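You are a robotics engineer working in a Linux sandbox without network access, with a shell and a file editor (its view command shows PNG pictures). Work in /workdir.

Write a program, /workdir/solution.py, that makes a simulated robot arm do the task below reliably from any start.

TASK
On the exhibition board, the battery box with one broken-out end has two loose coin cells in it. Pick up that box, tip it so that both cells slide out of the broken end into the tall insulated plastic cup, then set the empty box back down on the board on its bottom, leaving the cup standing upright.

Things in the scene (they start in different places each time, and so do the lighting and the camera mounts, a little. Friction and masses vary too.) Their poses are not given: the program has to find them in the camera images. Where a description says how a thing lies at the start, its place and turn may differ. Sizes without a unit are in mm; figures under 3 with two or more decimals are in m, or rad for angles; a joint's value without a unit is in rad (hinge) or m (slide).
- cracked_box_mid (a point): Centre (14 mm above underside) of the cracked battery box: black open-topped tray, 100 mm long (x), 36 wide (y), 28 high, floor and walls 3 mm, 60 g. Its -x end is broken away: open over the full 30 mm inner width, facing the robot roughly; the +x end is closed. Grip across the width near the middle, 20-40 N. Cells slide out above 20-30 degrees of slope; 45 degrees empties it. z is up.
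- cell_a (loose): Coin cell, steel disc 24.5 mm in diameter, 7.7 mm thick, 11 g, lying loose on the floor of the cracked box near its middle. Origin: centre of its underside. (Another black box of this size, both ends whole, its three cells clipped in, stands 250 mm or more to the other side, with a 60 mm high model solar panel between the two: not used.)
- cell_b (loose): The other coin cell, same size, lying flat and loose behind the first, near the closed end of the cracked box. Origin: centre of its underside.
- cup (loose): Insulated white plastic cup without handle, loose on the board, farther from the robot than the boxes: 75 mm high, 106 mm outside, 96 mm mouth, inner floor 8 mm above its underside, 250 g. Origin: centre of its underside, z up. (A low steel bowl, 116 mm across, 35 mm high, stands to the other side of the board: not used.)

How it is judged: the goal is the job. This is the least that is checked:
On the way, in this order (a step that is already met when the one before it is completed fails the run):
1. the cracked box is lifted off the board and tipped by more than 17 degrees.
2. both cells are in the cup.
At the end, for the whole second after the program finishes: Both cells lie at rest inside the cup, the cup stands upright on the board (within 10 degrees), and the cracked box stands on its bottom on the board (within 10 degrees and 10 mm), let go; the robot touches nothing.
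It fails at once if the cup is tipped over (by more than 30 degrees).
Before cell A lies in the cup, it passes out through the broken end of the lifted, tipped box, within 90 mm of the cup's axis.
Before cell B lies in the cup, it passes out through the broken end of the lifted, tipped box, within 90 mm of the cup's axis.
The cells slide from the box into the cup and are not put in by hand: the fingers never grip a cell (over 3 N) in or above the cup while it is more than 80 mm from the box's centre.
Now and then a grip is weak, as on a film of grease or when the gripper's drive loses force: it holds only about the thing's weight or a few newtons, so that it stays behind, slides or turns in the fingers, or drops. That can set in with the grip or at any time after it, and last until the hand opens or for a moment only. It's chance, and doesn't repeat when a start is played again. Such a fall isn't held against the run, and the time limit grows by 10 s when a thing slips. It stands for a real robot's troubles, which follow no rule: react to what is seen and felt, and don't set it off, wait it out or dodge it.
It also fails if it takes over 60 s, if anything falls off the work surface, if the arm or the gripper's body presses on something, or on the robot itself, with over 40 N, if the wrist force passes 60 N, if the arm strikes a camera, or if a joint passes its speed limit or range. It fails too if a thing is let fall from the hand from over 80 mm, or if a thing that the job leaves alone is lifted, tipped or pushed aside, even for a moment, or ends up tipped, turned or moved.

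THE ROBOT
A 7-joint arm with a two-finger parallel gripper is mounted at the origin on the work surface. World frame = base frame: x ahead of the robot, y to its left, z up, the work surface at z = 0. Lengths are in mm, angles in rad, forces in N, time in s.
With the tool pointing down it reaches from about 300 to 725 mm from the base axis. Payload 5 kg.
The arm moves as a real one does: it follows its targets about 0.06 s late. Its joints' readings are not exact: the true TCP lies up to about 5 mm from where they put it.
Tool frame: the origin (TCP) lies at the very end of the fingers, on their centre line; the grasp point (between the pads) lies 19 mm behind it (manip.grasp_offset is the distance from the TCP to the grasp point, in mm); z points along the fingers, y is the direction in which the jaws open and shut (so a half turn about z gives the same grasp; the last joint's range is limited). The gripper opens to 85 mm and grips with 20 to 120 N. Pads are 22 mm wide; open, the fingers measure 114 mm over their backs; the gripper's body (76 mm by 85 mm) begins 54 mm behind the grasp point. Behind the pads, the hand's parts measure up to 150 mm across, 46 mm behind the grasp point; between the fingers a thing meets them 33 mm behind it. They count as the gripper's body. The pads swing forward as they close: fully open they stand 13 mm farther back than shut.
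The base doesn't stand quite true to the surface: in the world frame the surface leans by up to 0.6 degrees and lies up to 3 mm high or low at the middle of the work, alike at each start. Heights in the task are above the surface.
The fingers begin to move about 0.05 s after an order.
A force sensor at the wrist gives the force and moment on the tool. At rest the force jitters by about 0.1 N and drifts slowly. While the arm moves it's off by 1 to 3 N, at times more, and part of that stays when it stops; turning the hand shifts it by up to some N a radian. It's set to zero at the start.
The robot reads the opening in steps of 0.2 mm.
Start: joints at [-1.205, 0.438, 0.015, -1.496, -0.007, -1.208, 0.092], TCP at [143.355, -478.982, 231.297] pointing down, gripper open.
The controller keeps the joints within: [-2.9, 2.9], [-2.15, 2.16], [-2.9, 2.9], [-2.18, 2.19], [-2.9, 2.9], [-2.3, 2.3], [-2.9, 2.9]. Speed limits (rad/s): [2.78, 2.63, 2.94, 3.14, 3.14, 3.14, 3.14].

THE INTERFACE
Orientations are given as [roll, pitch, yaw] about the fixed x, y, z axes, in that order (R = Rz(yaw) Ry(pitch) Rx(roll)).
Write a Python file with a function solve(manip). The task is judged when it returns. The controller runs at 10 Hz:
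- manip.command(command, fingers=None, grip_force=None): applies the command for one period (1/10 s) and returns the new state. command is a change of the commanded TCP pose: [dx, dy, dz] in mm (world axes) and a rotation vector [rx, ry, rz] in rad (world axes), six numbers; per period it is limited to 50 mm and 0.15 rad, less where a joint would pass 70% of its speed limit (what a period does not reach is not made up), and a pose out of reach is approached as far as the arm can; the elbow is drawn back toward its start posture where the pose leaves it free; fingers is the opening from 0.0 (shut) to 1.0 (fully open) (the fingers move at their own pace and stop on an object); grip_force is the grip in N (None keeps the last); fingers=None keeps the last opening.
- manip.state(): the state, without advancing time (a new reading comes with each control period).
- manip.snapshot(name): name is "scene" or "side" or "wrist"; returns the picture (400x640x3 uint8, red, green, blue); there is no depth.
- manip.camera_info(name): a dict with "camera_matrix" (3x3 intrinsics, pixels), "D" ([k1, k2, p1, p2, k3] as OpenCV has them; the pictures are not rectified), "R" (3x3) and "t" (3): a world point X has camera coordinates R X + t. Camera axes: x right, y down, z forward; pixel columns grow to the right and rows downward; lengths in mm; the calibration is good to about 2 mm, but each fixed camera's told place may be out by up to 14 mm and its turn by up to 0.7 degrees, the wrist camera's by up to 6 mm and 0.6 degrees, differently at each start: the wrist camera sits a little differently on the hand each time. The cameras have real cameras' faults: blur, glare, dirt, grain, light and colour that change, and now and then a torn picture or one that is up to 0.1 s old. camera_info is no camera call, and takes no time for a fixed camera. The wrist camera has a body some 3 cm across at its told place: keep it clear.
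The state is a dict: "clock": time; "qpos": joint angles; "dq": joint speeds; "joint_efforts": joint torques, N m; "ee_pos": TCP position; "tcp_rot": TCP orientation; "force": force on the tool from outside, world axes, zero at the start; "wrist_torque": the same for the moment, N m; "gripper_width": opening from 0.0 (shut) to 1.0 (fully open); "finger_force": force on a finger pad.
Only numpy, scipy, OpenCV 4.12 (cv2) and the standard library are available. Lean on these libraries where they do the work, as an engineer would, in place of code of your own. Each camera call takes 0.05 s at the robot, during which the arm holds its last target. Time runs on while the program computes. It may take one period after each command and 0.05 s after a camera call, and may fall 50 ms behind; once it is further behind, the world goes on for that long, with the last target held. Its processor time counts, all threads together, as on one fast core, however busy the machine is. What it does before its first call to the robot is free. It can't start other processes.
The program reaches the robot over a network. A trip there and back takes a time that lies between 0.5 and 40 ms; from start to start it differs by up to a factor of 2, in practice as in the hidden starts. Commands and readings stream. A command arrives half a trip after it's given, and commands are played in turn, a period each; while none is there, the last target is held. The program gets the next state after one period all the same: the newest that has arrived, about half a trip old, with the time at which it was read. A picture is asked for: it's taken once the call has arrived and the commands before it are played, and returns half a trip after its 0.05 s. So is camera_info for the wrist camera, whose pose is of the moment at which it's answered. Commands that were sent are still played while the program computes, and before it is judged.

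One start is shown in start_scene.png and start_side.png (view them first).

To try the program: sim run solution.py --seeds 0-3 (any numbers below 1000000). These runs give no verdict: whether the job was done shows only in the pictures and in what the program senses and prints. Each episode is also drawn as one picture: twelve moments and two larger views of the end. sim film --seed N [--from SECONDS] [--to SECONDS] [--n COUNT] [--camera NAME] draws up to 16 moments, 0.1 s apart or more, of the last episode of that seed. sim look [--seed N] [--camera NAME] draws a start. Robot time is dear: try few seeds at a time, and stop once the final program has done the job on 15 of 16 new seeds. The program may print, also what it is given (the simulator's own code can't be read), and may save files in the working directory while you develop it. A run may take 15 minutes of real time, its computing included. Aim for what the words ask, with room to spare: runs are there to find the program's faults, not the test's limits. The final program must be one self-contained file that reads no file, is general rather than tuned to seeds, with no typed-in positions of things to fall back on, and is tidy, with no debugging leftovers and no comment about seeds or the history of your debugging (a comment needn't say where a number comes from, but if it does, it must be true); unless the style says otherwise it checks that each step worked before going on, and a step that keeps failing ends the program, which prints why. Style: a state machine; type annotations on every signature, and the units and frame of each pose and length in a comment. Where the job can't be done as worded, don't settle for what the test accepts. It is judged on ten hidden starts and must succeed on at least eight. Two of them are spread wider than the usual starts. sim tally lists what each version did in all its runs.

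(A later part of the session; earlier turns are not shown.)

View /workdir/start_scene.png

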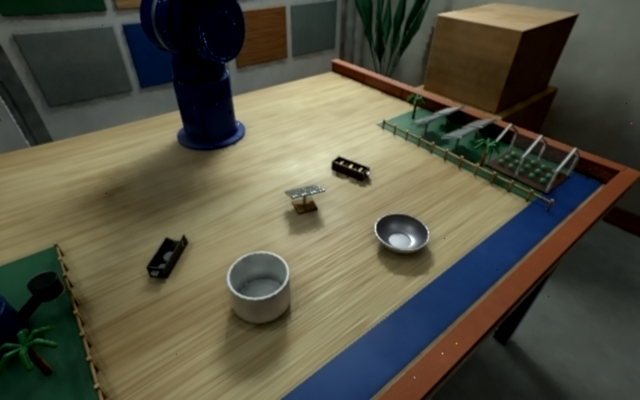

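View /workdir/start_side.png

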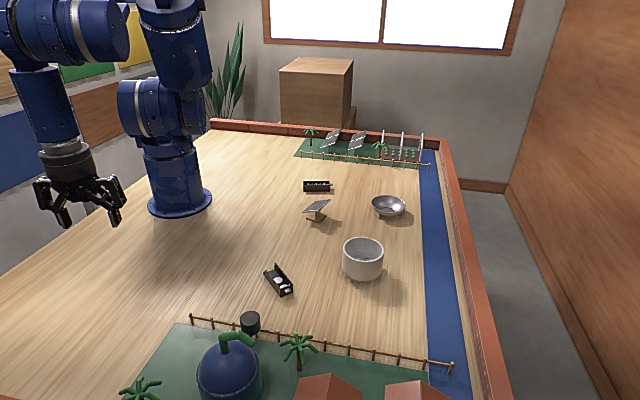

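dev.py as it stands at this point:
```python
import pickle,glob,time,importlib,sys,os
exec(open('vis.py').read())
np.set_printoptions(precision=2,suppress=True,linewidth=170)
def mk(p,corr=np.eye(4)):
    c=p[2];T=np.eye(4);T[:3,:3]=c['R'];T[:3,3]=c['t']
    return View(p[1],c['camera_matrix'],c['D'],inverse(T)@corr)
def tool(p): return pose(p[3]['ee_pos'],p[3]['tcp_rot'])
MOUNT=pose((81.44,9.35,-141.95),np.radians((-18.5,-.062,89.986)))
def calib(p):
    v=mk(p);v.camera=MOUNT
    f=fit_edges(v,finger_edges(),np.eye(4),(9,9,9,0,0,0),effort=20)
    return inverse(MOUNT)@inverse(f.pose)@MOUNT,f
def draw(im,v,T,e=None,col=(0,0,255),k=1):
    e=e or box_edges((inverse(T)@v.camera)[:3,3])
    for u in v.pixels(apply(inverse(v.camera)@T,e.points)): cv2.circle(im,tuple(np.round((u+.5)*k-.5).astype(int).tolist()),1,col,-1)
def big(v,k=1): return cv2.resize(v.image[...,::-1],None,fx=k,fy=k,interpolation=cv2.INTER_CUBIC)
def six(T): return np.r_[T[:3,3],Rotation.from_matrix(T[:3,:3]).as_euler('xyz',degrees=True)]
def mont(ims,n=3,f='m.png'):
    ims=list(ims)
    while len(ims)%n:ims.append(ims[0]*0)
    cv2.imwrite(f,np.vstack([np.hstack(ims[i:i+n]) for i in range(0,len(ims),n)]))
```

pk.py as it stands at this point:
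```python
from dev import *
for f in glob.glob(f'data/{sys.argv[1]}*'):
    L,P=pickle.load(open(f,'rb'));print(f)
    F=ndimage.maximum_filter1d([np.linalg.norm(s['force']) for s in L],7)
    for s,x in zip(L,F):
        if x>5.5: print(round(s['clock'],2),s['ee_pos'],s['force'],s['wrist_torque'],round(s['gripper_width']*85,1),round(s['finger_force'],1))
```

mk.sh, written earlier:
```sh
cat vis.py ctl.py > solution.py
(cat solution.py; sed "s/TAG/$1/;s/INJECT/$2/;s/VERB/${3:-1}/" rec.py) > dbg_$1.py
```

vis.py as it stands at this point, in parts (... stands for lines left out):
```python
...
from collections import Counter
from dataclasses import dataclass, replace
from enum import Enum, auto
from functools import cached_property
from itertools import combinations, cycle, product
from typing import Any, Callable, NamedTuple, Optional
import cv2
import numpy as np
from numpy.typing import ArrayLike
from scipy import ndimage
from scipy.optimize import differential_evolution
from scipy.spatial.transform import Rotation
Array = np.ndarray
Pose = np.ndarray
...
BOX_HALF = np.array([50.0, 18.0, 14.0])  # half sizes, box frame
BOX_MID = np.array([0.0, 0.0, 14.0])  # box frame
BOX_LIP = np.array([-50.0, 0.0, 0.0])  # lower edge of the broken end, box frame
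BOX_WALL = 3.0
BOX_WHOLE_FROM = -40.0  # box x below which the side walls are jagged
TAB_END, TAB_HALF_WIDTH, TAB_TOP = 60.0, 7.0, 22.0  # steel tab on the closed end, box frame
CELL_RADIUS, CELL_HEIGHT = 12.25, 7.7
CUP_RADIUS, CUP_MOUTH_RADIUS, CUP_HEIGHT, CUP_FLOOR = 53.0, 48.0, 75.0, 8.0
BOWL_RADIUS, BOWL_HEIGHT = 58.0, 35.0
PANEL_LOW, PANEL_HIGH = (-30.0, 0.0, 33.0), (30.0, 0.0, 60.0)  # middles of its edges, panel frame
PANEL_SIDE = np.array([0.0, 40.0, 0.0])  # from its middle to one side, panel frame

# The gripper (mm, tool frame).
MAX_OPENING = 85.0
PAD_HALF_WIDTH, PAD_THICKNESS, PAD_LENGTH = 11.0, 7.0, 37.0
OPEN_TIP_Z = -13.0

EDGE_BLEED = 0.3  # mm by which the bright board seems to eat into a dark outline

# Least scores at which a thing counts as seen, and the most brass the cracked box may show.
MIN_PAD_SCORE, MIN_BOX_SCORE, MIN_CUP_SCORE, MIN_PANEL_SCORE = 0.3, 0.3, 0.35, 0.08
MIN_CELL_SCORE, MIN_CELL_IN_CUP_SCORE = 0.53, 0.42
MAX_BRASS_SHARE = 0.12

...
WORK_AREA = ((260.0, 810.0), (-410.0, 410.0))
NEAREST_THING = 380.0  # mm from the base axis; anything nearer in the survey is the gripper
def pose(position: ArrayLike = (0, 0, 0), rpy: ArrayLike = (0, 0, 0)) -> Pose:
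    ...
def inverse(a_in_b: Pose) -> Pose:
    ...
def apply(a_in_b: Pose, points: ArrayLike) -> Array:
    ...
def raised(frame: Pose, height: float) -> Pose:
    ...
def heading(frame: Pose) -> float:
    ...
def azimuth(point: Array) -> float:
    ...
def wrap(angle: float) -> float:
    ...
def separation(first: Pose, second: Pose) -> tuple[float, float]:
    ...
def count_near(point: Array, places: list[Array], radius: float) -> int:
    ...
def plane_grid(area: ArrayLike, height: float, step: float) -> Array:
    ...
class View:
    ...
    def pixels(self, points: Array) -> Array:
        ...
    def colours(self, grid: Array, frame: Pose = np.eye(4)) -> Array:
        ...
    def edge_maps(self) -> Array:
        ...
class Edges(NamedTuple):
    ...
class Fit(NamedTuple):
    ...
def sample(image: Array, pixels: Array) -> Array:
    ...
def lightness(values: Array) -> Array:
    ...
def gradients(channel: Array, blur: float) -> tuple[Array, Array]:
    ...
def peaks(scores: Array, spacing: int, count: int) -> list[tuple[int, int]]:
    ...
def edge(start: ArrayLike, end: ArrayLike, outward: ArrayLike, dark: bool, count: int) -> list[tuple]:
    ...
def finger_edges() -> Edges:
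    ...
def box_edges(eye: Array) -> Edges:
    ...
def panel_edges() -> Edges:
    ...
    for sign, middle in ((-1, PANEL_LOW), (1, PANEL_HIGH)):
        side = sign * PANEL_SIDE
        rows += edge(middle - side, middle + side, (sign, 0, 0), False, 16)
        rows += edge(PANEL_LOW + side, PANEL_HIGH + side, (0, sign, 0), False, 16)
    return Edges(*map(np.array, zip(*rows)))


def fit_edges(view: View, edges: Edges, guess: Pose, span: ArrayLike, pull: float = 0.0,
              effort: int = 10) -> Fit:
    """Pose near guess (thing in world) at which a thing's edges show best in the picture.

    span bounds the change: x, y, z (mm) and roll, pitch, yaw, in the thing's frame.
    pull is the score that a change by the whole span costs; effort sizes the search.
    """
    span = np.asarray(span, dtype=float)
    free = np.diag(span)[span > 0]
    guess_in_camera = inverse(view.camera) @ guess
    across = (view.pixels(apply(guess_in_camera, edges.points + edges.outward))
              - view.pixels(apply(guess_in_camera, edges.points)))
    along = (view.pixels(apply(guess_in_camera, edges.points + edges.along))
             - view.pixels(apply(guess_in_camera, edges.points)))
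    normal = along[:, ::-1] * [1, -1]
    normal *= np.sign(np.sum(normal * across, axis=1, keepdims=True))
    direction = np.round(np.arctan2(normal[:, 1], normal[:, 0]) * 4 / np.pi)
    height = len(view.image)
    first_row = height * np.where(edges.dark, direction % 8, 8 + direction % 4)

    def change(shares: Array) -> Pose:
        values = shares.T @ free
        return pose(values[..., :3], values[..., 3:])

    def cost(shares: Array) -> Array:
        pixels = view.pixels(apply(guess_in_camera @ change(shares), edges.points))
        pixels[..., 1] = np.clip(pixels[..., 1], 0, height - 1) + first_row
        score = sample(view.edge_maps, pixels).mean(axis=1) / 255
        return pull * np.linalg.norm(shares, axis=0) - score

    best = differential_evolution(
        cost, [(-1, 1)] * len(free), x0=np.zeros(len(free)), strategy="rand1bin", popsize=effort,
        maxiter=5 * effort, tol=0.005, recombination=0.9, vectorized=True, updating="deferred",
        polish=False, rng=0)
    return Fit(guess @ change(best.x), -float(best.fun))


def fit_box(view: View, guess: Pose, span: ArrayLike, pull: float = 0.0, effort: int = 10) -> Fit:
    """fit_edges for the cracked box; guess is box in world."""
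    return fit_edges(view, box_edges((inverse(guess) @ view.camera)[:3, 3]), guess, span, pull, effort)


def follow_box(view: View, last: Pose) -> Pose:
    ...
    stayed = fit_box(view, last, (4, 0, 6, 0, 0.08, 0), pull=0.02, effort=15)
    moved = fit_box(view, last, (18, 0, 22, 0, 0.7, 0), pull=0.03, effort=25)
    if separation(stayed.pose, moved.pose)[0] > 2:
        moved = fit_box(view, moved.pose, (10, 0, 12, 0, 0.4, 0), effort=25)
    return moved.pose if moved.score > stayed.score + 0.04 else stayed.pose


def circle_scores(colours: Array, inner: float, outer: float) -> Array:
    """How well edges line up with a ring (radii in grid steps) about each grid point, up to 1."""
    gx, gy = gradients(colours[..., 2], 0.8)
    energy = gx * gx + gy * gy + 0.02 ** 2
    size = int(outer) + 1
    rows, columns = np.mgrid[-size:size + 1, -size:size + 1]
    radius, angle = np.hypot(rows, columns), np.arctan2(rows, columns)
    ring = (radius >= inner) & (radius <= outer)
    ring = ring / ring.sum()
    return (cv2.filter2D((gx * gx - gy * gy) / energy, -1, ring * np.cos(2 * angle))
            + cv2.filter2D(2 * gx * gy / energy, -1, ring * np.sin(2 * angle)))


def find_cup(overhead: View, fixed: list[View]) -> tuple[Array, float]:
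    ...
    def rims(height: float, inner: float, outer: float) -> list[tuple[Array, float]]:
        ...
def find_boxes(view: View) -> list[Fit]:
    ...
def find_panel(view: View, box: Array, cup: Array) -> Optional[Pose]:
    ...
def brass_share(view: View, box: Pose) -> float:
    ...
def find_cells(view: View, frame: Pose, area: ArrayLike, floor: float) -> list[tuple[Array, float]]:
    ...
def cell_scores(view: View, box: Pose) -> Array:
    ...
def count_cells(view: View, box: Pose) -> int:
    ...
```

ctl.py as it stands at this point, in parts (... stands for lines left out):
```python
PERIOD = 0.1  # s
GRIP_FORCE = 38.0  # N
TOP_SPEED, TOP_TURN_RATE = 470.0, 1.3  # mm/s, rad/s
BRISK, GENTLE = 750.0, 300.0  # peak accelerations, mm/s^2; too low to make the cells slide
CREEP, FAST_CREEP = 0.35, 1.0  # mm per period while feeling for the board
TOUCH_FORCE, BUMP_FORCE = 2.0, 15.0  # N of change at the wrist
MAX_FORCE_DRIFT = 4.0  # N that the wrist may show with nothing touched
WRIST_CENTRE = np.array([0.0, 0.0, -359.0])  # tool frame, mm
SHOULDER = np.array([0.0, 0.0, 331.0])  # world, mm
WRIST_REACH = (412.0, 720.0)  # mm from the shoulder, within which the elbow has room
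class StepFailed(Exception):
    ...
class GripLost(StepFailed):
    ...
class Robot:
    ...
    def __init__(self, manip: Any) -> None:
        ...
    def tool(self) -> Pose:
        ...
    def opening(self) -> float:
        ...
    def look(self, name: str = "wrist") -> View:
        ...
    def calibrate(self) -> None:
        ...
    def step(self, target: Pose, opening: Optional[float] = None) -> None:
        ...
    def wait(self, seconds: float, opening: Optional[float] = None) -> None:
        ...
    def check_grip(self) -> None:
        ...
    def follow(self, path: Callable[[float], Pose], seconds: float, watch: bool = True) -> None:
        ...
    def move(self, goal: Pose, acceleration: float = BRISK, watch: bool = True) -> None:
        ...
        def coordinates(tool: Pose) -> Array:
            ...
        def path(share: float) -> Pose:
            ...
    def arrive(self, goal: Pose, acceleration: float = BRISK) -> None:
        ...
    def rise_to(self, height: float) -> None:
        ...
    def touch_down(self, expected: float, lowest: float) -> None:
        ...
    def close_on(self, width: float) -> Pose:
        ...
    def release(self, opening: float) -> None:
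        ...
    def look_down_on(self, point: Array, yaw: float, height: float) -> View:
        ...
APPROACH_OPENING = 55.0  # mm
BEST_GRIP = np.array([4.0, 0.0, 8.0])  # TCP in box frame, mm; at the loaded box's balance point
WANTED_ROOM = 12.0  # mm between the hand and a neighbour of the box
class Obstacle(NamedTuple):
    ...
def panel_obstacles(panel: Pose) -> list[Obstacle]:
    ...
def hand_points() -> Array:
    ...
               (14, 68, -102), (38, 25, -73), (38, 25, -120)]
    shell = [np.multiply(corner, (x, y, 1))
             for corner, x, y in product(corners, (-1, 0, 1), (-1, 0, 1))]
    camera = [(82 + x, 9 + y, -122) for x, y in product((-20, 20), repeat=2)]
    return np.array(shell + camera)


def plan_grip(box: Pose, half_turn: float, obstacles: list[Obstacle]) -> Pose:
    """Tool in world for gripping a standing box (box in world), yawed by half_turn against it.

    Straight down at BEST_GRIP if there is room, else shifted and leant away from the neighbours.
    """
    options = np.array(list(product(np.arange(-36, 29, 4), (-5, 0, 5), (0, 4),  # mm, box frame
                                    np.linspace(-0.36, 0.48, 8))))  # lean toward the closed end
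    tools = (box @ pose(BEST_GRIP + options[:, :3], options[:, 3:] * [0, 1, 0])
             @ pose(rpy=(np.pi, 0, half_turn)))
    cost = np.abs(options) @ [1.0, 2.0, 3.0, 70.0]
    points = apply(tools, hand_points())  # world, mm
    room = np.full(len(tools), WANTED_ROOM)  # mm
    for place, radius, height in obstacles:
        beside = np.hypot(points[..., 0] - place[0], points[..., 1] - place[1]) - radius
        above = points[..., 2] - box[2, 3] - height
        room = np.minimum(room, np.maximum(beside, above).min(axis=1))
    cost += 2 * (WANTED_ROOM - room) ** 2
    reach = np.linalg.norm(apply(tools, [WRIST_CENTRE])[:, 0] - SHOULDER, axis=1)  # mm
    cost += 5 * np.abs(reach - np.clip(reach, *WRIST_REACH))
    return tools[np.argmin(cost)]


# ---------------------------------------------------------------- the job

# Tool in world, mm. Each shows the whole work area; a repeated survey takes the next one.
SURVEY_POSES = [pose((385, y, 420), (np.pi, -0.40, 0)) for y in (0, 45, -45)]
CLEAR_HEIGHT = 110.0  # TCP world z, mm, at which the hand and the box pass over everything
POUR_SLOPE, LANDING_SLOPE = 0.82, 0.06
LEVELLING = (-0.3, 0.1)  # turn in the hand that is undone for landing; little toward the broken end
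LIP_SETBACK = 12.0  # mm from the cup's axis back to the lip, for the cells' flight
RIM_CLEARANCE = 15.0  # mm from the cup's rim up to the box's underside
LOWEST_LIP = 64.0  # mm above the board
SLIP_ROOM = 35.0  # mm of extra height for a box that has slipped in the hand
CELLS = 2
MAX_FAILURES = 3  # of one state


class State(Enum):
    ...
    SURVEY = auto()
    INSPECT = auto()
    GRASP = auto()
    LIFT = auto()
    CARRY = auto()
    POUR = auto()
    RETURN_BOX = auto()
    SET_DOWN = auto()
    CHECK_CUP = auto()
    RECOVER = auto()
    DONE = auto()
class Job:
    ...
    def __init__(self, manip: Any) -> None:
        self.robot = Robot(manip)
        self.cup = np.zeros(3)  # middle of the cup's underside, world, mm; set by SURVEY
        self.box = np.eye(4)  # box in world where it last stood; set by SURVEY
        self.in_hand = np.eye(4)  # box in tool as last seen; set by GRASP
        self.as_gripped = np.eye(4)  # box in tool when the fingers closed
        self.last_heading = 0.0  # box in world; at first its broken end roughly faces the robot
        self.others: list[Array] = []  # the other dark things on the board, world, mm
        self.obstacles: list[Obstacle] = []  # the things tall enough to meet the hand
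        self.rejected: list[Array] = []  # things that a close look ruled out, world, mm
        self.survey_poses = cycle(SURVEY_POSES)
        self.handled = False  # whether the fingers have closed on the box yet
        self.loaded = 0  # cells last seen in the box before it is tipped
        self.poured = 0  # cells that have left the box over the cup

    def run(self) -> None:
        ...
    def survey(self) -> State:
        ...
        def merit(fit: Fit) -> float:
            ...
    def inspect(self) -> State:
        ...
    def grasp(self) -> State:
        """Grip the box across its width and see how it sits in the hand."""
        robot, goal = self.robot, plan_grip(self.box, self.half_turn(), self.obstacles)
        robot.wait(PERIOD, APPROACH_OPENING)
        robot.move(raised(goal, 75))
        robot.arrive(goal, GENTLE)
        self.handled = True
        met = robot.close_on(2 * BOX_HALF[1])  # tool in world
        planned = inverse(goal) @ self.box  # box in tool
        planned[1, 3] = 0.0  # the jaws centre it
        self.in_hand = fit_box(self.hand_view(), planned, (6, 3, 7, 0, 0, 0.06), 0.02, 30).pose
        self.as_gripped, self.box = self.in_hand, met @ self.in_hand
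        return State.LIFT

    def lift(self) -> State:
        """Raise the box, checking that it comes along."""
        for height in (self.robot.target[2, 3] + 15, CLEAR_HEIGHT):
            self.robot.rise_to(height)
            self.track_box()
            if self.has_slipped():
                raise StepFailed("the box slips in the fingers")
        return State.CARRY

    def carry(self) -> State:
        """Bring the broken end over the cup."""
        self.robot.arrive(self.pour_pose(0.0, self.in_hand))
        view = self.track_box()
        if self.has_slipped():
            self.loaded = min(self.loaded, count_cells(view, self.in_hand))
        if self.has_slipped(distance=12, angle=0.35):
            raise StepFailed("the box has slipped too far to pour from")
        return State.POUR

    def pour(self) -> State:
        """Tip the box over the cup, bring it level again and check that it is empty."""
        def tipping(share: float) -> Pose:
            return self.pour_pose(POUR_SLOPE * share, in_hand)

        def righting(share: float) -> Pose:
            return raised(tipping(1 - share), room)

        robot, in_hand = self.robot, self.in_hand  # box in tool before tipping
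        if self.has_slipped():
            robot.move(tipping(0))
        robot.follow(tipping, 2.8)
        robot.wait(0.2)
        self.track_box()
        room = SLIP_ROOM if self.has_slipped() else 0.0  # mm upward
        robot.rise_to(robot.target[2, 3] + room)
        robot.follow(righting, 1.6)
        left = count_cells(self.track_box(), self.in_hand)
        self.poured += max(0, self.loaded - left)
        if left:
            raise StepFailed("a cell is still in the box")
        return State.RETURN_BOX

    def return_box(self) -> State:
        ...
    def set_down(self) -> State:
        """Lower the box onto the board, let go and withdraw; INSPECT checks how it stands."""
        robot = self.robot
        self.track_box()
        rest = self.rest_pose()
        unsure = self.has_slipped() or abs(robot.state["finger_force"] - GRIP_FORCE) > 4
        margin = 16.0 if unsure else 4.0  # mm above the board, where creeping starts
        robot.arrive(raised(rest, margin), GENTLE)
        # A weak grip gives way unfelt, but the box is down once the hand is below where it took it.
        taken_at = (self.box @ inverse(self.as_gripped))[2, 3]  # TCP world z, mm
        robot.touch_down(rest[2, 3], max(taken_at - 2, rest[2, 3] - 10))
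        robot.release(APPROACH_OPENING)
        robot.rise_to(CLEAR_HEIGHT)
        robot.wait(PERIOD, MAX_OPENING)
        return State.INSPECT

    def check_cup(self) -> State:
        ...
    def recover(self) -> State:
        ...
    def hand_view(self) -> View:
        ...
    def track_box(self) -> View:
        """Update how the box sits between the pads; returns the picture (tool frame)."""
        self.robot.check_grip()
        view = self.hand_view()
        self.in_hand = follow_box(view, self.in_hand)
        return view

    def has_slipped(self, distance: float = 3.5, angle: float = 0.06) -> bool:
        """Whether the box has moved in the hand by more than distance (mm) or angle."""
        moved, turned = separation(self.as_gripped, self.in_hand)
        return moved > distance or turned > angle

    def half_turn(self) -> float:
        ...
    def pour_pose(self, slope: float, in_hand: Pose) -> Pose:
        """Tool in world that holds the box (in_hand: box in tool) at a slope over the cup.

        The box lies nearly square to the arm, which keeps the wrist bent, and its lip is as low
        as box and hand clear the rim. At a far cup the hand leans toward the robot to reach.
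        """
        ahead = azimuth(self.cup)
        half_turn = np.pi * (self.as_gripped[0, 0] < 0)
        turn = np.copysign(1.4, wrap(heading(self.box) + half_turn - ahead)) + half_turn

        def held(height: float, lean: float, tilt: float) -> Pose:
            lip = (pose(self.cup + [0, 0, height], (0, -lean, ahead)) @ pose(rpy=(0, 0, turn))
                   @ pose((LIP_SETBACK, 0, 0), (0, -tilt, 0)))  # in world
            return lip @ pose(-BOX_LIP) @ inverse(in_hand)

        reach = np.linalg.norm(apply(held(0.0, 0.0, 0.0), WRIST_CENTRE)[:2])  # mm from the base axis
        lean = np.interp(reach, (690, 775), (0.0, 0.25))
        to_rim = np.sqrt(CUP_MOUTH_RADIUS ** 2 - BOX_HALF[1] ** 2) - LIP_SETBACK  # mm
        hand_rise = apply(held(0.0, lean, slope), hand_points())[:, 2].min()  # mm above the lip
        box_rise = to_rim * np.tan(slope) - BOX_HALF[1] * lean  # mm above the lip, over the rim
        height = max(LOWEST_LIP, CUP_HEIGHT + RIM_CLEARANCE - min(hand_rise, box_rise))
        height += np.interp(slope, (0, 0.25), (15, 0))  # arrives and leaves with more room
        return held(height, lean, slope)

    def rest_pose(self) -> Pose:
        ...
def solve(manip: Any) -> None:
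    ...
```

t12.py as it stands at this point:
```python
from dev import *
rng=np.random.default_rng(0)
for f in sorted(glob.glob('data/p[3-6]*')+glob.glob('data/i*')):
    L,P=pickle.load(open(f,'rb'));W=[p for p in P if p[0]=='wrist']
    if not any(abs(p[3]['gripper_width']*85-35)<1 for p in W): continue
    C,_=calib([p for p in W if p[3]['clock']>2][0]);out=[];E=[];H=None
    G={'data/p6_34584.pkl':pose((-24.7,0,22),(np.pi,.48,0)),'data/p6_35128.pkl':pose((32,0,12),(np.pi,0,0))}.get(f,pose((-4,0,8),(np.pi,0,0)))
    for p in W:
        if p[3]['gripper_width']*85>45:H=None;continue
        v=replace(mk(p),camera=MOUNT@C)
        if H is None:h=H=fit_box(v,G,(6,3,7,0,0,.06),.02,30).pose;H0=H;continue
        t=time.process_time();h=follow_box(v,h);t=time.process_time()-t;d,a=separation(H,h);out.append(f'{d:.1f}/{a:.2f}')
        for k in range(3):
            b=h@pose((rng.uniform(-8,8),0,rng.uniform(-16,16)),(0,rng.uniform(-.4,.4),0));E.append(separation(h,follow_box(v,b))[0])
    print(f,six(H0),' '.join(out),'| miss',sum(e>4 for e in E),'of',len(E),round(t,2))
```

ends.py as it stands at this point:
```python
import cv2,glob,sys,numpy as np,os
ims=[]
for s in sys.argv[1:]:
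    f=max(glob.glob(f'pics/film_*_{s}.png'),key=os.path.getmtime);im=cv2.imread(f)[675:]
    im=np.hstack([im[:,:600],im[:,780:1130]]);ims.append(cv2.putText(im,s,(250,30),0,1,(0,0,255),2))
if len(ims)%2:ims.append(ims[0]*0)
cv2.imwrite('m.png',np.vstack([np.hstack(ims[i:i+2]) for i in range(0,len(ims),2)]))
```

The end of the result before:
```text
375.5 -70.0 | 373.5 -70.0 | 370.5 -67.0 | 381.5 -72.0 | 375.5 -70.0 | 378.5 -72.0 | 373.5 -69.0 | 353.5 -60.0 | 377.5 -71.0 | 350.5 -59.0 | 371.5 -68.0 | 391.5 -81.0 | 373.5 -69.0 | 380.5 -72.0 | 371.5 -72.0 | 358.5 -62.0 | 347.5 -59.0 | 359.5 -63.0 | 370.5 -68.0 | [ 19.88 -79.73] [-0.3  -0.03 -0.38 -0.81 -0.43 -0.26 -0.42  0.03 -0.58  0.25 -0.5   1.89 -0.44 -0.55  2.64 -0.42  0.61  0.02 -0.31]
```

```bash
cd /workdir; python3 - <<'E'
s=open('vis.py').read()
def rep(a,b):
    global s
    assert a in s,a
    s=s.replace(a,b)
def sec(a,b,new):
    global s
    i=s.index(a);j=s.index(b,i);s=s[:i]+new+s[j:]
rep("OPEN_TIP_Z = -13.0\n","OPEN_TIP_Z = -13.0\nPALM_EDGE = np.array([20.0, 0.0, -80.0])  # where the hand cuts off the wrist camera's view\n")
sec("def fit_edges","    best = differential",'''def edge_scorer(view: View, edges: Edges, near: Pose) -> Callable[[Pose], Array]:
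    """Function that rates, up to 1, a stack of poses close to near (all thing in world)."""
    world_in_camera = inverse(view.camera)
    on_edge, ahead, outside = (view.pixels(apply(world_in_camera @ near, edges.points + offset))
                               for offset in (0.0, edges.along, edges.outward))
    normal = (ahead - on_edge)[:, ::-1] * [1, -1]
    normal *= np.sign(np.sum(normal * (outside - on_edge), axis=1, keepdims=True))
    direction = np.round(np.arctan2(normal[:, 1], normal[:, 0]) * 4 / np.pi)
    height = len(view.image)
    first_row = height * np.where(edges.dark, direction % 8, 8 + direction % 4)

    def score(poses: Pose) -> Array:
        pixels = view.pixels(apply(world_in_camera @ poses, edges.points))
        pixels[..., 1] = np.clip(pixels[..., 1], 0, height - 1) + first_row
        return sample(view.edge_maps, pixels).mean(axis=1) / 255

    return score


def fit_edges(view: View, edges: Edges, guess: Pose, span: ArrayLike, pull: float = 0.0,
              effort: int = 10) -> Fit:
    """Pose near guess (thing in world) at which a thing's edges show best in the picture.

    span bounds the change: x, y, z (mm) and roll, pitch, yaw, in the thing's frame.
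    pull is the score that a change by the whole span costs; effort sizes the search.
    """
    span = np.asarray(span, dtype=float)
    free = np.diag(span)[span > 0]
    score = edge_scorer(view, edges, guess)

    def change(shares: Array) -> Pose:
        values = shares.T @ free
        return pose(values[..., :3], values[..., 3:])

    def cost(shares: Array) -> Array:
        return pull * np.linalg.norm(shares, axis=0) - score(guess @ change(shares))

''')
sec("def fit_box","def circle_scores",'''def fit_box(view: View, guess: Pose, span: ArrayLike, effort: int = 10) -> Fit:
    """fit_edges for the standing box; guess is box in world."""
    return fit_edges(view, box_edges((inverse(guess) @ view.camera)[:3, 3]), guess, span, 0.0, effort)


def behind_palm(points: Array, eye: Array) -> Array:
    """Which points the hand hides from the wrist camera at eye (all tool frame, mm)."""
    return np.cross(PALM_EDGE - eye, points - eye)[..., 1] < 0


def held_edges(view: View, in_hand: Pose) -> Edges:
    """Edges of the held box (in_hand: box in tool) that show in a view in the tool frame."""
    edges = box_edges((inverse(in_hand) @ view.camera)[:3, 3])
    seen = ~behind_palm(apply(in_hand, edges.points), view.camera[:3, 3])
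    return Edges(*(column[seen] for column in edges)) if seen.any() else edges


def find_slip(view: View, earlier: View, last: Pose) -> Optional[Pose]:
    """New box in tool if the box has moved since it sat at last in the earlier view.

    Both views are in the tool frame. A pose that suits the earlier picture as well is no slip.
    """
    edges = held_edges(view, last)
    near = fit_edges(view, edges, last, (4, 0, 6, 0, 0.08, 0), pull=0.02, effort=15)
    far = fit_edges(view, edges, last, (18, 0, 22, 0, 0.7, 0), pull=0.03, effort=25)
    if separation(near.pose, far.pose)[0] > 2:
        far = fit_edges(view, held_edges(view, far.pose), far.pose, (10, 0, 12, 0, 0.4, 0), effort=25)
    found = far.pose if far.score > near.score + 0.04 else near.pose
    gain_now, gain_earlier = (np.diff(edge_scorer(picture, edges, last)(np.stack([last, found])))[0]
                              for picture in (view, earlier))
    return found if gain_now > 0.01 and gain_now - gain_earlier > 0.05 else None


''')
open('vis.py','w').write(s)
s=open('ctl.py').read()
rep("        self.in_hand = fit_box(self.hand_view(), planned, (6, 3, 7, 0, 0, 0.06), 0.02, 30).pose\n",'''        view = self.last_view = self.hand_view()
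        self.in_hand = fit_edges(view, held_edges(view, planned), planned, (6, 3, 6, 0, 0, 0.06),
                                 pull=0.04, effort=30).pose
''')
rep("        self.in_hand = follow_box(view, self.in_hand)\n",'''        slipped = find_slip(view, self.last_view, self.in_hand)
        if slipped is not None:
            self.in_hand, self.last_view = slipped, view
''')
rep("        self.as_gripped = np.eye","        self.last_view: Optional[View] = None  # the picture that in_hand was taken from\n        self.as_gripped = np.eye")
rep('''            if self.has_slipped():
                raise StepFailed("the box slips''','''            if self.has_slipped(distance=7, angle=0.15):
                raise StepFailed("the box slips''')
rep("def plan_grip(box: Pose, half_turn: float, obstacles: list[Obstacle])","def plan_grip(box: Pose, half_turn: float, obstacles: list[Obstacle], eye: Array)")
rep("leant away from the neighbours.\n","leant away from the neighbours,\n    if possible with the broken end in sight of the wrist camera at eye (tool frame, mm).\n")
rep("    points = apply(tools, hand_points())","    cost += 35 * behind_palm(apply(inverse(tools), [BOX_LIP + [0, 0, 2 * BOX_WALL]])[:, 0], eye)\n    points = apply(tools, hand_points())")
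rep("        robot, goal = self.robot, plan_grip(self.box, self.half_turn(), self.obstacles)\n","        robot = self.robot\n        goal = plan_grip(self.box, self.half_turn(), self.obstacles, robot.mount[:3, 3])\n")
open('ctl.py','w').write(s)
E
sh mk.sh p9 None 1
cat > t12.py <<'E'
from dev import *
rng=np.random.default_rng(0)
print(behind_palm(np.array([[-50,0,5],[-90,0,5.]]),MOUNT[:3,3]))
g=lambda x,l:inverse(pose((x,0,8),(0,l,0))@pose(rpy=(np.pi,0,0)))
for f in sorted(glob.glob('data/p[3-8]*')+glob.glob('data/i*')):
    L,P=pickle.load(open(f,'rb'));W=[p for p in P if p[0]=='wrist']
    if not any(abs(p[3]['gripper_width']*85-35)<1 for p in W): continue
    C,_=calib([p for p in W if p[3]['clock']>2][0]);out=[];E=[];H=None
    G={'p6_34584':g(32,.48),'p6_35128':g(-32,0),'p7_35128':g(32,.36),'p8_35128':g(-24,.12),'p8_33279':g(29,0)}.get(f[5:-4],g(4,0))
    for p in W:
        if p[3]['gripper_width']*85>45:H=None;continue
        v=replace(mk(p),camera=MOUNT@C)
        if H is None:h=H=fit_edges(v,held_edges(v,G),G,(6,3,6,0,0,.06),.04,30).pose;lv=v;out.append(str(H[:3,3].round(1)));continue
        n=find_slip(v,lv,h)
        if n is not None:h,lv=n,v
        d,a=separation(H,h);out.append(f'{d:.1f}/{a:.2f}' if d>.01 else '-')
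    print(f,' '.join(out))
E
python3 t12.py
```

```text
unused ['solve'] long []
[False  True]
data/i1_31431.pkl [-2.6 -0.2  6.2] - - [-2.1 -0.2  8.2] - - - - -
data/i2_35882.pkl [-3.8  0.   9.5] - - -
data/i3_37797.pkl [-3.9 -0.1  7.8] - 4.7/0.05 4.7/0.05 [-3.  -0.1  7.5] - - - -
data/i4_33750.pkl [-3.1  0.2  7.8] 11.0/0.02 16.4/0.00 [-2.5  0.2  7.2] - - 1.6/0.04 2.7/0.01 2.4/0.04 2.4/0.04 2.4/0.04
data/i5_31007.pkl [-2.7 -0.1  8.3] - - [-3.  -0.3  7.3] - - - - - -
data/i6_31007.pkl [-3.4 -0.1  8.6] - - - - - -
data/p3_33057.pkl [-3.4  0.1  8.7] - - - - -
data/p3_33215.pkl [-2.2  0.   7.4] - - - - -
data/p3_33340.pkl [-3.1  0.2  8. ] - - - - -
data/p3_35601.pkl [-3.6  0.1  9.3] - - - - -
data/p4_34585.pkl [-3.2  0.1  9.4] - - - - -
data/p4_34986.pkl [-2.7  0.1  8.5] - - - - -
data/p4_35136.pkl [-1.9  0.2  7. ] - - - - -
data/p5_32948.pkl [-2.1 -0.   7.9] - - - - - -
data/p6_34079.pkl [-3.  -0.   9.1] - - - - - -
data/p6_34584.pkl [-23.6  -2.3  24.6] - - - - - -
data/p6_35128.pkl [30.8  1.6  8.4] - -
data/p7_33279.pkl [-4.4 -0.2  8.9] - - - 1.9/0.01 1.9/0.01 1.9/0.01
data/p7_35128.pkl [-23.7   2.3  23.4] - - - - - -
data/p7_35296.pkl [-4.  -0.1  8.9] - - - - - -
data/p7_38069.pkl [-3.1  0.3  8.7] - - - - - -
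data/p8_33279.pkl [-32.    0.2   7.6] - - [-24.2  -0.3  10.2] - - [-28.   -0.3   9.3] - -
data/p8_35128.pkl [25.3  1.   7.1] - - - - 2.6/0.05 2.6/0.05
```

```bash
cd /workdir; sed -i 's/distance: float = 3.5, angle: float = 0.06/distance: float = 2.0, angle: float = 0.035/' ctl.py; sh mk.sh p9 "('lift',1,4,40)" 1 && sim run dbg_p9.py --seeds 234 | cut -c1-150;  sed -i 's/x>5.5/x>7/' pk.py; python3 pk.py p9
```

```text
unused ['solve'] long []
seed 234: ran (38.89 s, 1.67 s of it while the program computed)
  peaks (forces smoothed over 0.04 s; joint_speed as a share of its limit): {'wrist_N': 23.56, 'joint_speed': 0.44}
  printed:
    data/p9_33279.pkl
       > 0.0 survey box [0. 0. 0. 0. 0. 0.] hand [0. 0. 0. 0. 0. 0.] [0. 0. 0.]
       > 2.8 inspect box [532.14  83.49   0.     0.     0.     2.4 ] hand [0. 0. 0. 0. 0. 0.] [ 622. -100.    0.]
       > 5.5 grasp box [531.73  85.06  -4.86   0.     0.     1.97] hand [0. 0. 0. 0. 0. 0.] [ 622. -100.    0.]
       > 8.8 lift box [532.95  85.22  -3.38   0.06  -0.25   2.11] hand [-31.96  -0.03   8.18 180.     0.    -0.13] [ 622. -100.    0.]
    9.4 s, LIFT: the box slips in the fingers
       > 9.4 recover box [532.95  85.22  -3.38   0.06  -0.25   2.11] hand [-33.65  -0.03  35.93 180.     3.71  -0.13] [ 622. -100.    0.]
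       > 9.4 set_down box [532.95  85.22  -3.38   0.06  -0.25   2.11] hand [-33.65  -0.03  35.93 180.     3.71  -0.13] [ 622. -100.    0.]
    9.9 s, SET_DOWN: the box slipped out of the fingers
       > 9.9 recover box [532.95  85.22  -3.38   0.06  -0.25   2.11] hand [-33.65  -0.03  35.93 180.     3.71  -0.13] [ 622. -100.    0.]
       > 10.9 survey box [532.95  85.22  -3.38   0.06  -0.25   2.11] hand [-33.65  -0.03  35.93 180.     3.71  -0.13] [ 622. -100.    0.]
       > 12.9 inspect box [530.39  81.94   0.     0.     0.     4.71] hand [-33.65  -0.03  35.93 180.     3.71  -0.13] [ 622. -100.    0.]
       > 15.5 grasp box [529.31  84.89  -5.64   0.     0.     3.69] hand [-33.65  -0.03  35.93 180.     3.71  -0.13] [ 622. -100.    0.]
       > 18.9 lift box [529.99  85.11  -5.6    0.06  -0.07   4.09] hand [-31.53  -0.09   8.31 180.     0.    -0.39] [ 622. -100.    0.]
       > 20.5 carry box [529.99  85.11  -5.6    0.06  -0.07   4.09] hand [-31.53  -0.09   8.31 180.     0.    -0.39] [ 622. -100.    0.]
       > 22.7 pour box [529.99  85.11  -5.6    0.06  -0.07   4.09] hand [-31.53  -0.09   8.31 180.     0.    -0.39] [ 622. -100.    0.]
       > 27.6 return_box box [529.99  85.11  -5.6    0.06  -0.07   4.09] hand [-31.53  -0.09   8.31 180.     0.    -0.39] [ 622. -100.    0.]
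       > 29.5 set_down box [529.99  85.11  -5.6    0.06  -0.07   4.09] hand [-31.53  -0.09   8.31 180.     0.    -0.39] [ 622. -100.    0.]
       > 34.3 inspect box [529.99  85.11  -5.6    0.06  -0.07   4.09] hand [-31.53  -0.09   8.31 180.     0.    -0.39] [ 622. -100.    0.]
       > 35.5 check_cup box [529.32  85.18  -4.73   0.     0.     4.24] hand [-31.53  -0.09   8.31 180.     0.    -0.39] [ 622. -100.    0.]
    Done: 2 cells poured, 2 of them seen lying flat in the cup.
seed 234 drawn, picture: /workdir/pics/film_47_234.png
1 run
data/p9_33279.pkl
18.4 [561.32  87.04   2.63] [-0.52  0.14  0.38] [-0.01  0.01 -0.01] 51.4 0.0
18.5 [561.33  87.05   2.63] [-0.33  0.04  0.49] [-0.01  0.02 -0.02] 40.1 0.0
18.6 [561.32  87.04   2.64] [-0.34 -0.5   0.65] [-0.07  0.01  0.01] 36.5 0.1
18.7 [561.45  87.05   2.75] [-1.1   0.26 24.96] [ 0.05  0.16 -0.01] 35.2 38.8
18.8 [561.45  87.05   2.8 ] [-0.22 -0.21 14.48] [-0.07 -0.04  0.01] 35.2 37.8
18.9 [561.33  87.07   3.55] [-0.61  0.94 -0.48] [ 0.   -0.02  0.01] 35.2 37.8
19.14 [560.67  86.66   8.4 ] [-0.07  0.21 -0.3 ] [-0.01 -0.01 -0.01] 35.2 37.8
19.24 [559.66  86.29  10.72] [-0.17  0.16 -0.74] [ 0.   -0.02 -0.01] 35.2 37.8
```

```bash
cd /workdir; md5sum solution.py; sim run solution.py --seeds 300-307 | grep -v "drawn\|printed"; cat > ends.py <<'E'
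import cv2,glob,sys,numpy as np,os
ims=[]
for s in sys.argv[1:]:
    f=max(glob.glob(f'pics/film_*_{s}.png'),key=os.path.getmtime);im=cv2.imread(f)[675:]
    z=cv2.normalize(cv2.resize(im[135:235,250:350],(230,230),interpolation=cv2.INTER_CUBIC),None,0,255,cv2.NORM_MINMAX)
    im=np.hstack([im[:,:600],im[:,780:1130]]);im[-230:,:230]=z;ims.append(cv2.putText(im,s,(250,30),0,1,(0,0,255),2))
if len(ims)%2:ims.append(ims[0]*0)
cv2.imwrite('m.png',np.vstack([np.hstack(ims[i:i+2]) for i in range(0,len(ims),2)]))
E
python3 ends.py $(seq 300 307)
```

View /workdir/m.png

```text
4417411d23ba5f70d8d06ced283e54da  solution.py
seed 300: ran (38.83 s, 1.42 s of it while the program computed)
  peaks (forces smoothed over 0.04 s; joint_speed as a share of its limit): {'wrist_N': 16.06, 'joint_speed': 0.4}
    9.4 s, GRASP: no firm grip on a thing 36 mm wide (36 mm, 16 N)
    Done: 2 cells poured, 2 of them seen lying flat in the cup.
seed 301: ran (28.64 s, 0.98 s of it while the program computed)
  peaks (forces smoothed over 0.04 s; joint_speed as a share of its limit): {'wrist_N': 20.96, 'joint_speed': 0.51}
    Done: 2 cells poured, 2 of them seen lying flat in the cup.
seed 302: ran (28.69 s, 1.15 s of it while the program computed)
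  peaks (forces smoothed over 0.04 s; joint_speed as a share of its limit): {'wrist_N': 23.66, 'joint_speed': 0.38}
    Done: 2 cells poured, 1 of them seen lying flat in the cup.
seed 303: ran (29.65 s, 0.94 s of it while the program computed)
  peaks (forces smoothed over 0.04 s; joint_speed as a share of its limit): {'wrist_N': 23.52, 'joint_speed': 0.51}
    Done: 2 cells poured, 1 of them seen lying flat in the cup.
seed 304: ran (31.39 s, 1.02 s of it while the program computed)
  peaks (forces smoothed over 0.04 s; joint_speed as a share of its limit): {'wrist_N': 6.49, 'joint_speed': 0.48}
    Done: 2 cells poured, 2 of them seen lying flat in the cup.
seed 305: ran (38.86 s, 1.37 s of it while the program computed)
  peaks (forces smoothed over 0.04 s; joint_speed as a share of its limit): {'wrist_N': 24.6, 'joint_speed': 0.49}
    9.2 s, GRASP: no firm grip on a thing 36 mm wide (36 mm, 16 N)
    Done: 2 cells poured, 1 of them seen lying flat in the cup.
seed 306: ran (28.92 s, 1.07 s of it while the program computed)
  peaks (forces smoothed over 0.04 s; joint_speed as a share of its limit): {'wrist_N': 21.47, 'joint_speed': 0.35}
    Done: 2 cells poured, 1 of them seen lying flat in the cup.
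seed 307: ran (29.34 s, 0.8 s of it while the program computed)
  peaks (forces smoothed over 0.04 s; joint_speed as a share of its limit): {'wrist_N': 7.1, 'joint_speed': 0.35}
    Done: 2 cells poured, 1 of them seen lying flat in the cup.
8 run
```

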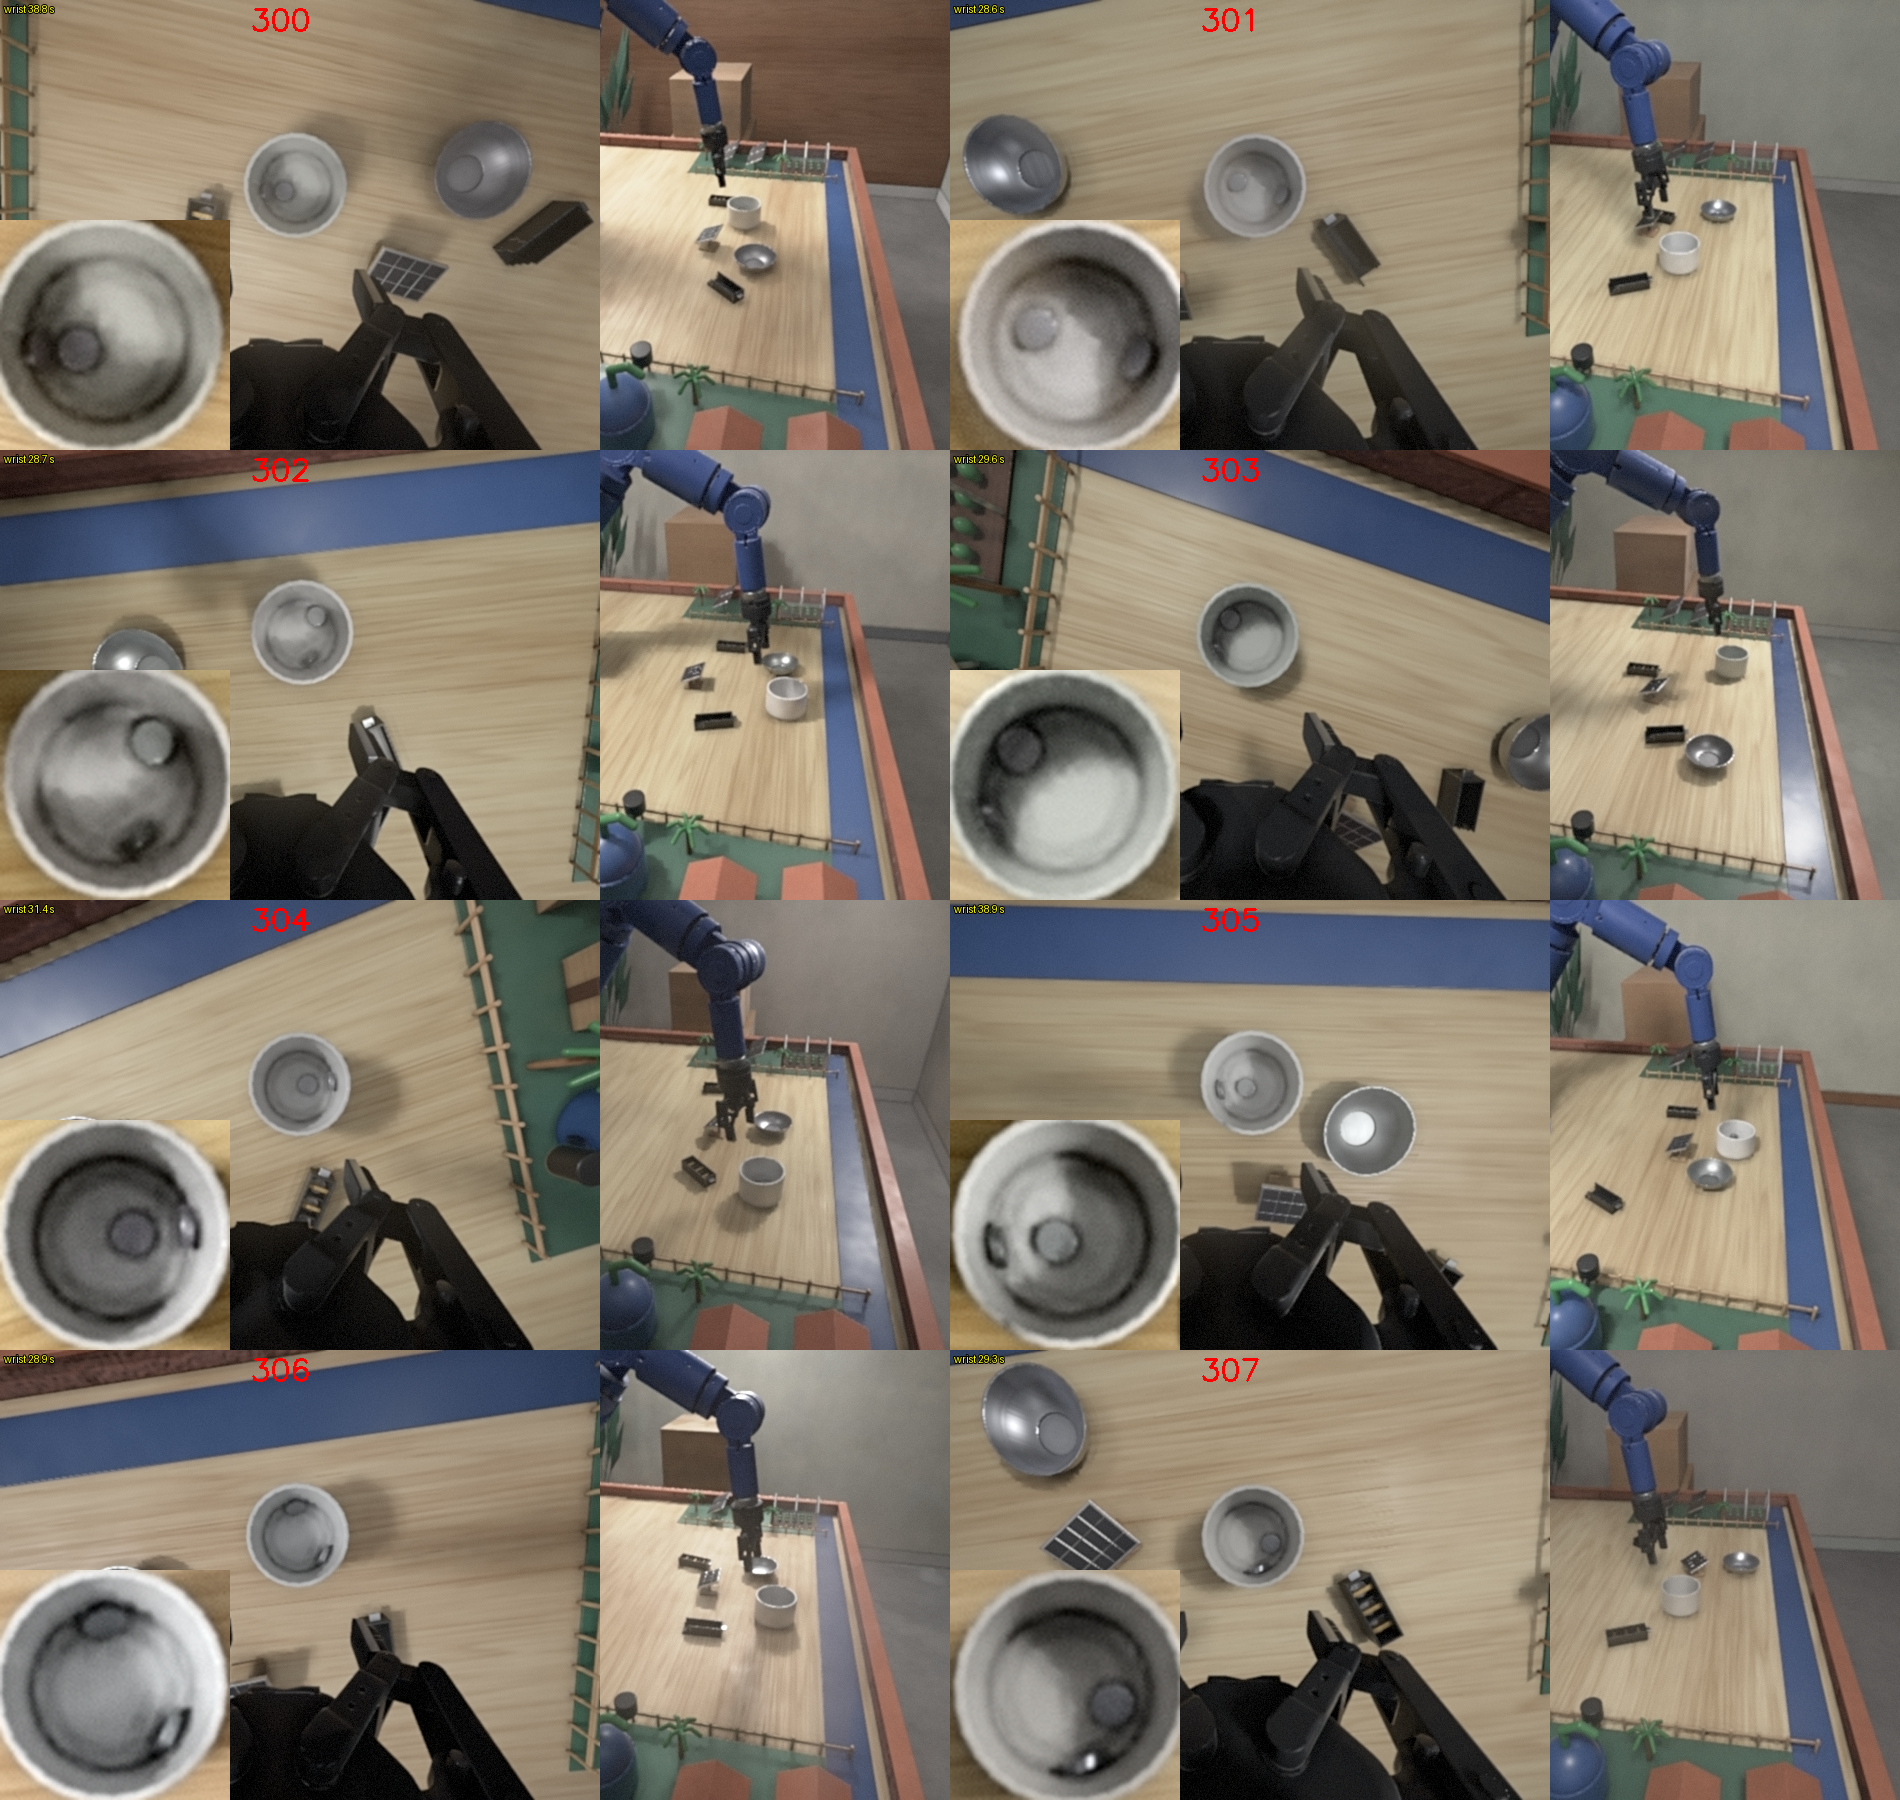

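```bash
cd /workdir; python3 - <<'E'
s=open('ctl.py').read()
def rep(a,b):
    global s
    assert a in s,a
    s=s.replace(a,b)
def sec(a,b,new):
    global s
    i=s.index(a);j=s.index(b,i);s=s[:i]+new+s[j:]
sec("        def tipping(","        left = count_cells",'''        def tip(start: float, end: float, seconds: float, room: float = 0.0) -> None:
            def path(share: float) -> Pose:
                return raised(self.pour_pose(start + share * (end - start), in_hand), room)
            robot.follow(path, seconds)

        robot, in_hand = self.robot, self.in_hand  # box in tool before tipping
        if self.has_slipped():
            robot.move(self.pour_pose(0.0, in_hand))
        tip(0.0, SLIDING_SLOPES[0], 0.7)
        tip(*SLIDING_SLOPES, 3.0)  # slowly, or the cells fly into the far wall
        tip(SLIDING_SLOPES[1], POUR_SLOPE, 0.8)
        robot.wait(0.2)
        self.track_box()
        extra = SLIP_ROOM if self.has_slipped() else 0.0  # mm upward
        robot.rise_to(robot.target[2, 3] + extra)
        tip(POUR_SLOPE, 0.0, 1.6, extra)
''')
rep("LEVELLING = (","SLIDING_SLOPES = (0.22, 0.58)  # between which the cells start to slide\nLEVELLING = (")
rep("LIP_SETBACK = 12.0","LIP_SETBACK = 27.0");rep("RIM_CLEARANCE = 15.0","RIM_CLEARANCE = 12.0")
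rep("return held(height, lean, slope)","return held(self.box[2, 3] + height, lean, slope)  # the box stood on the board")
open('ctl.py','w').write(s)
E
sh mk.sh q1 None 0 && sim run dbg_q1.py --seeds 302-307 | grep -v "drawn\|printed"; cat > cups.py <<'E'
from dev import *
ims=[]
for f in sorted(glob.glob(f'data/{sys.argv[1]}_*')):
    W=[p for p in pickle.load(open(f,'rb'))[1] if p[0]=='wrist']
    ims.append(cv2.putText(cv2.resize(W[-1][1][40:240,225:425,::-1],None,fx=2,fy=2),f[-9:-4],(5,20),0,.7,(0,0,255),2))
mont(ims,3)
E
python3 cups.py q1
```

View /workdir/m.png

```text
unused ['solve'] long []
seed 302: ran (30.04 s, 1.0 s of it while the program computed)
  peaks (forces smoothed over 0.04 s; joint_speed as a share of its limit): {'wrist_N': 24.27, 'joint_speed': 0.38}
    data/q1_37929.pkl
    Done: 2 cells poured, 2 of them seen lying flat in the cup.
seed 303: ran (41.16 s, 1.35 s of it while the program computed)
  peaks (forces smoothed over 0.04 s; joint_speed as a share of its limit): {'wrist_N': 22.82, 'joint_speed': 0.5}
    data/q1_31892.pkl
    9.1 s, GRASP: no firm grip on a thing 36 mm wide (36 mm, 15 N)
    Done: 2 cells poured, 2 of them seen lying flat in the cup.
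seed 304: ran (32.85 s, 0.88 s of it while the program computed)
  peaks (forces smoothed over 0.04 s; joint_speed as a share of its limit): {'wrist_N': 5.69, 'joint_speed': 0.47}
    data/q1_33717.pkl
    Done: 2 cells poured, 1 of them seen lying flat in the cup.
seed 305: ran (32.75 s, 0.93 s of it while the program computed)
  peaks (forces smoothed over 0.04 s; joint_speed as a share of its limit): {'wrist_N': 26.45, 'joint_speed': 0.48}
    data/q1_36607.pkl
    Done: 2 cells poured, 2 of them seen lying flat in the cup.
seed 306: ran (30.65 s, 1.01 s of it while the program computed)
  peaks (forces smoothed over 0.04 s; joint_speed as a share of its limit): {'wrist_N': 21.94, 'joint_speed': 0.35}
    data/q1_35192.pkl
    Done: 2 cells poured, 2 of them seen lying flat in the cup.
seed 307: ran (30.82 s, 0.78 s of it while the program computed)
  peaks (forces smoothed over 0.04 s; joint_speed as a share of its limit): {'wrist_N': 7.09, 'joint_speed': 0.35}
    data/q1_32239.pkl
    Done: 2 cells poured, 1 of them seen lying flat in the cup.
6 run
```

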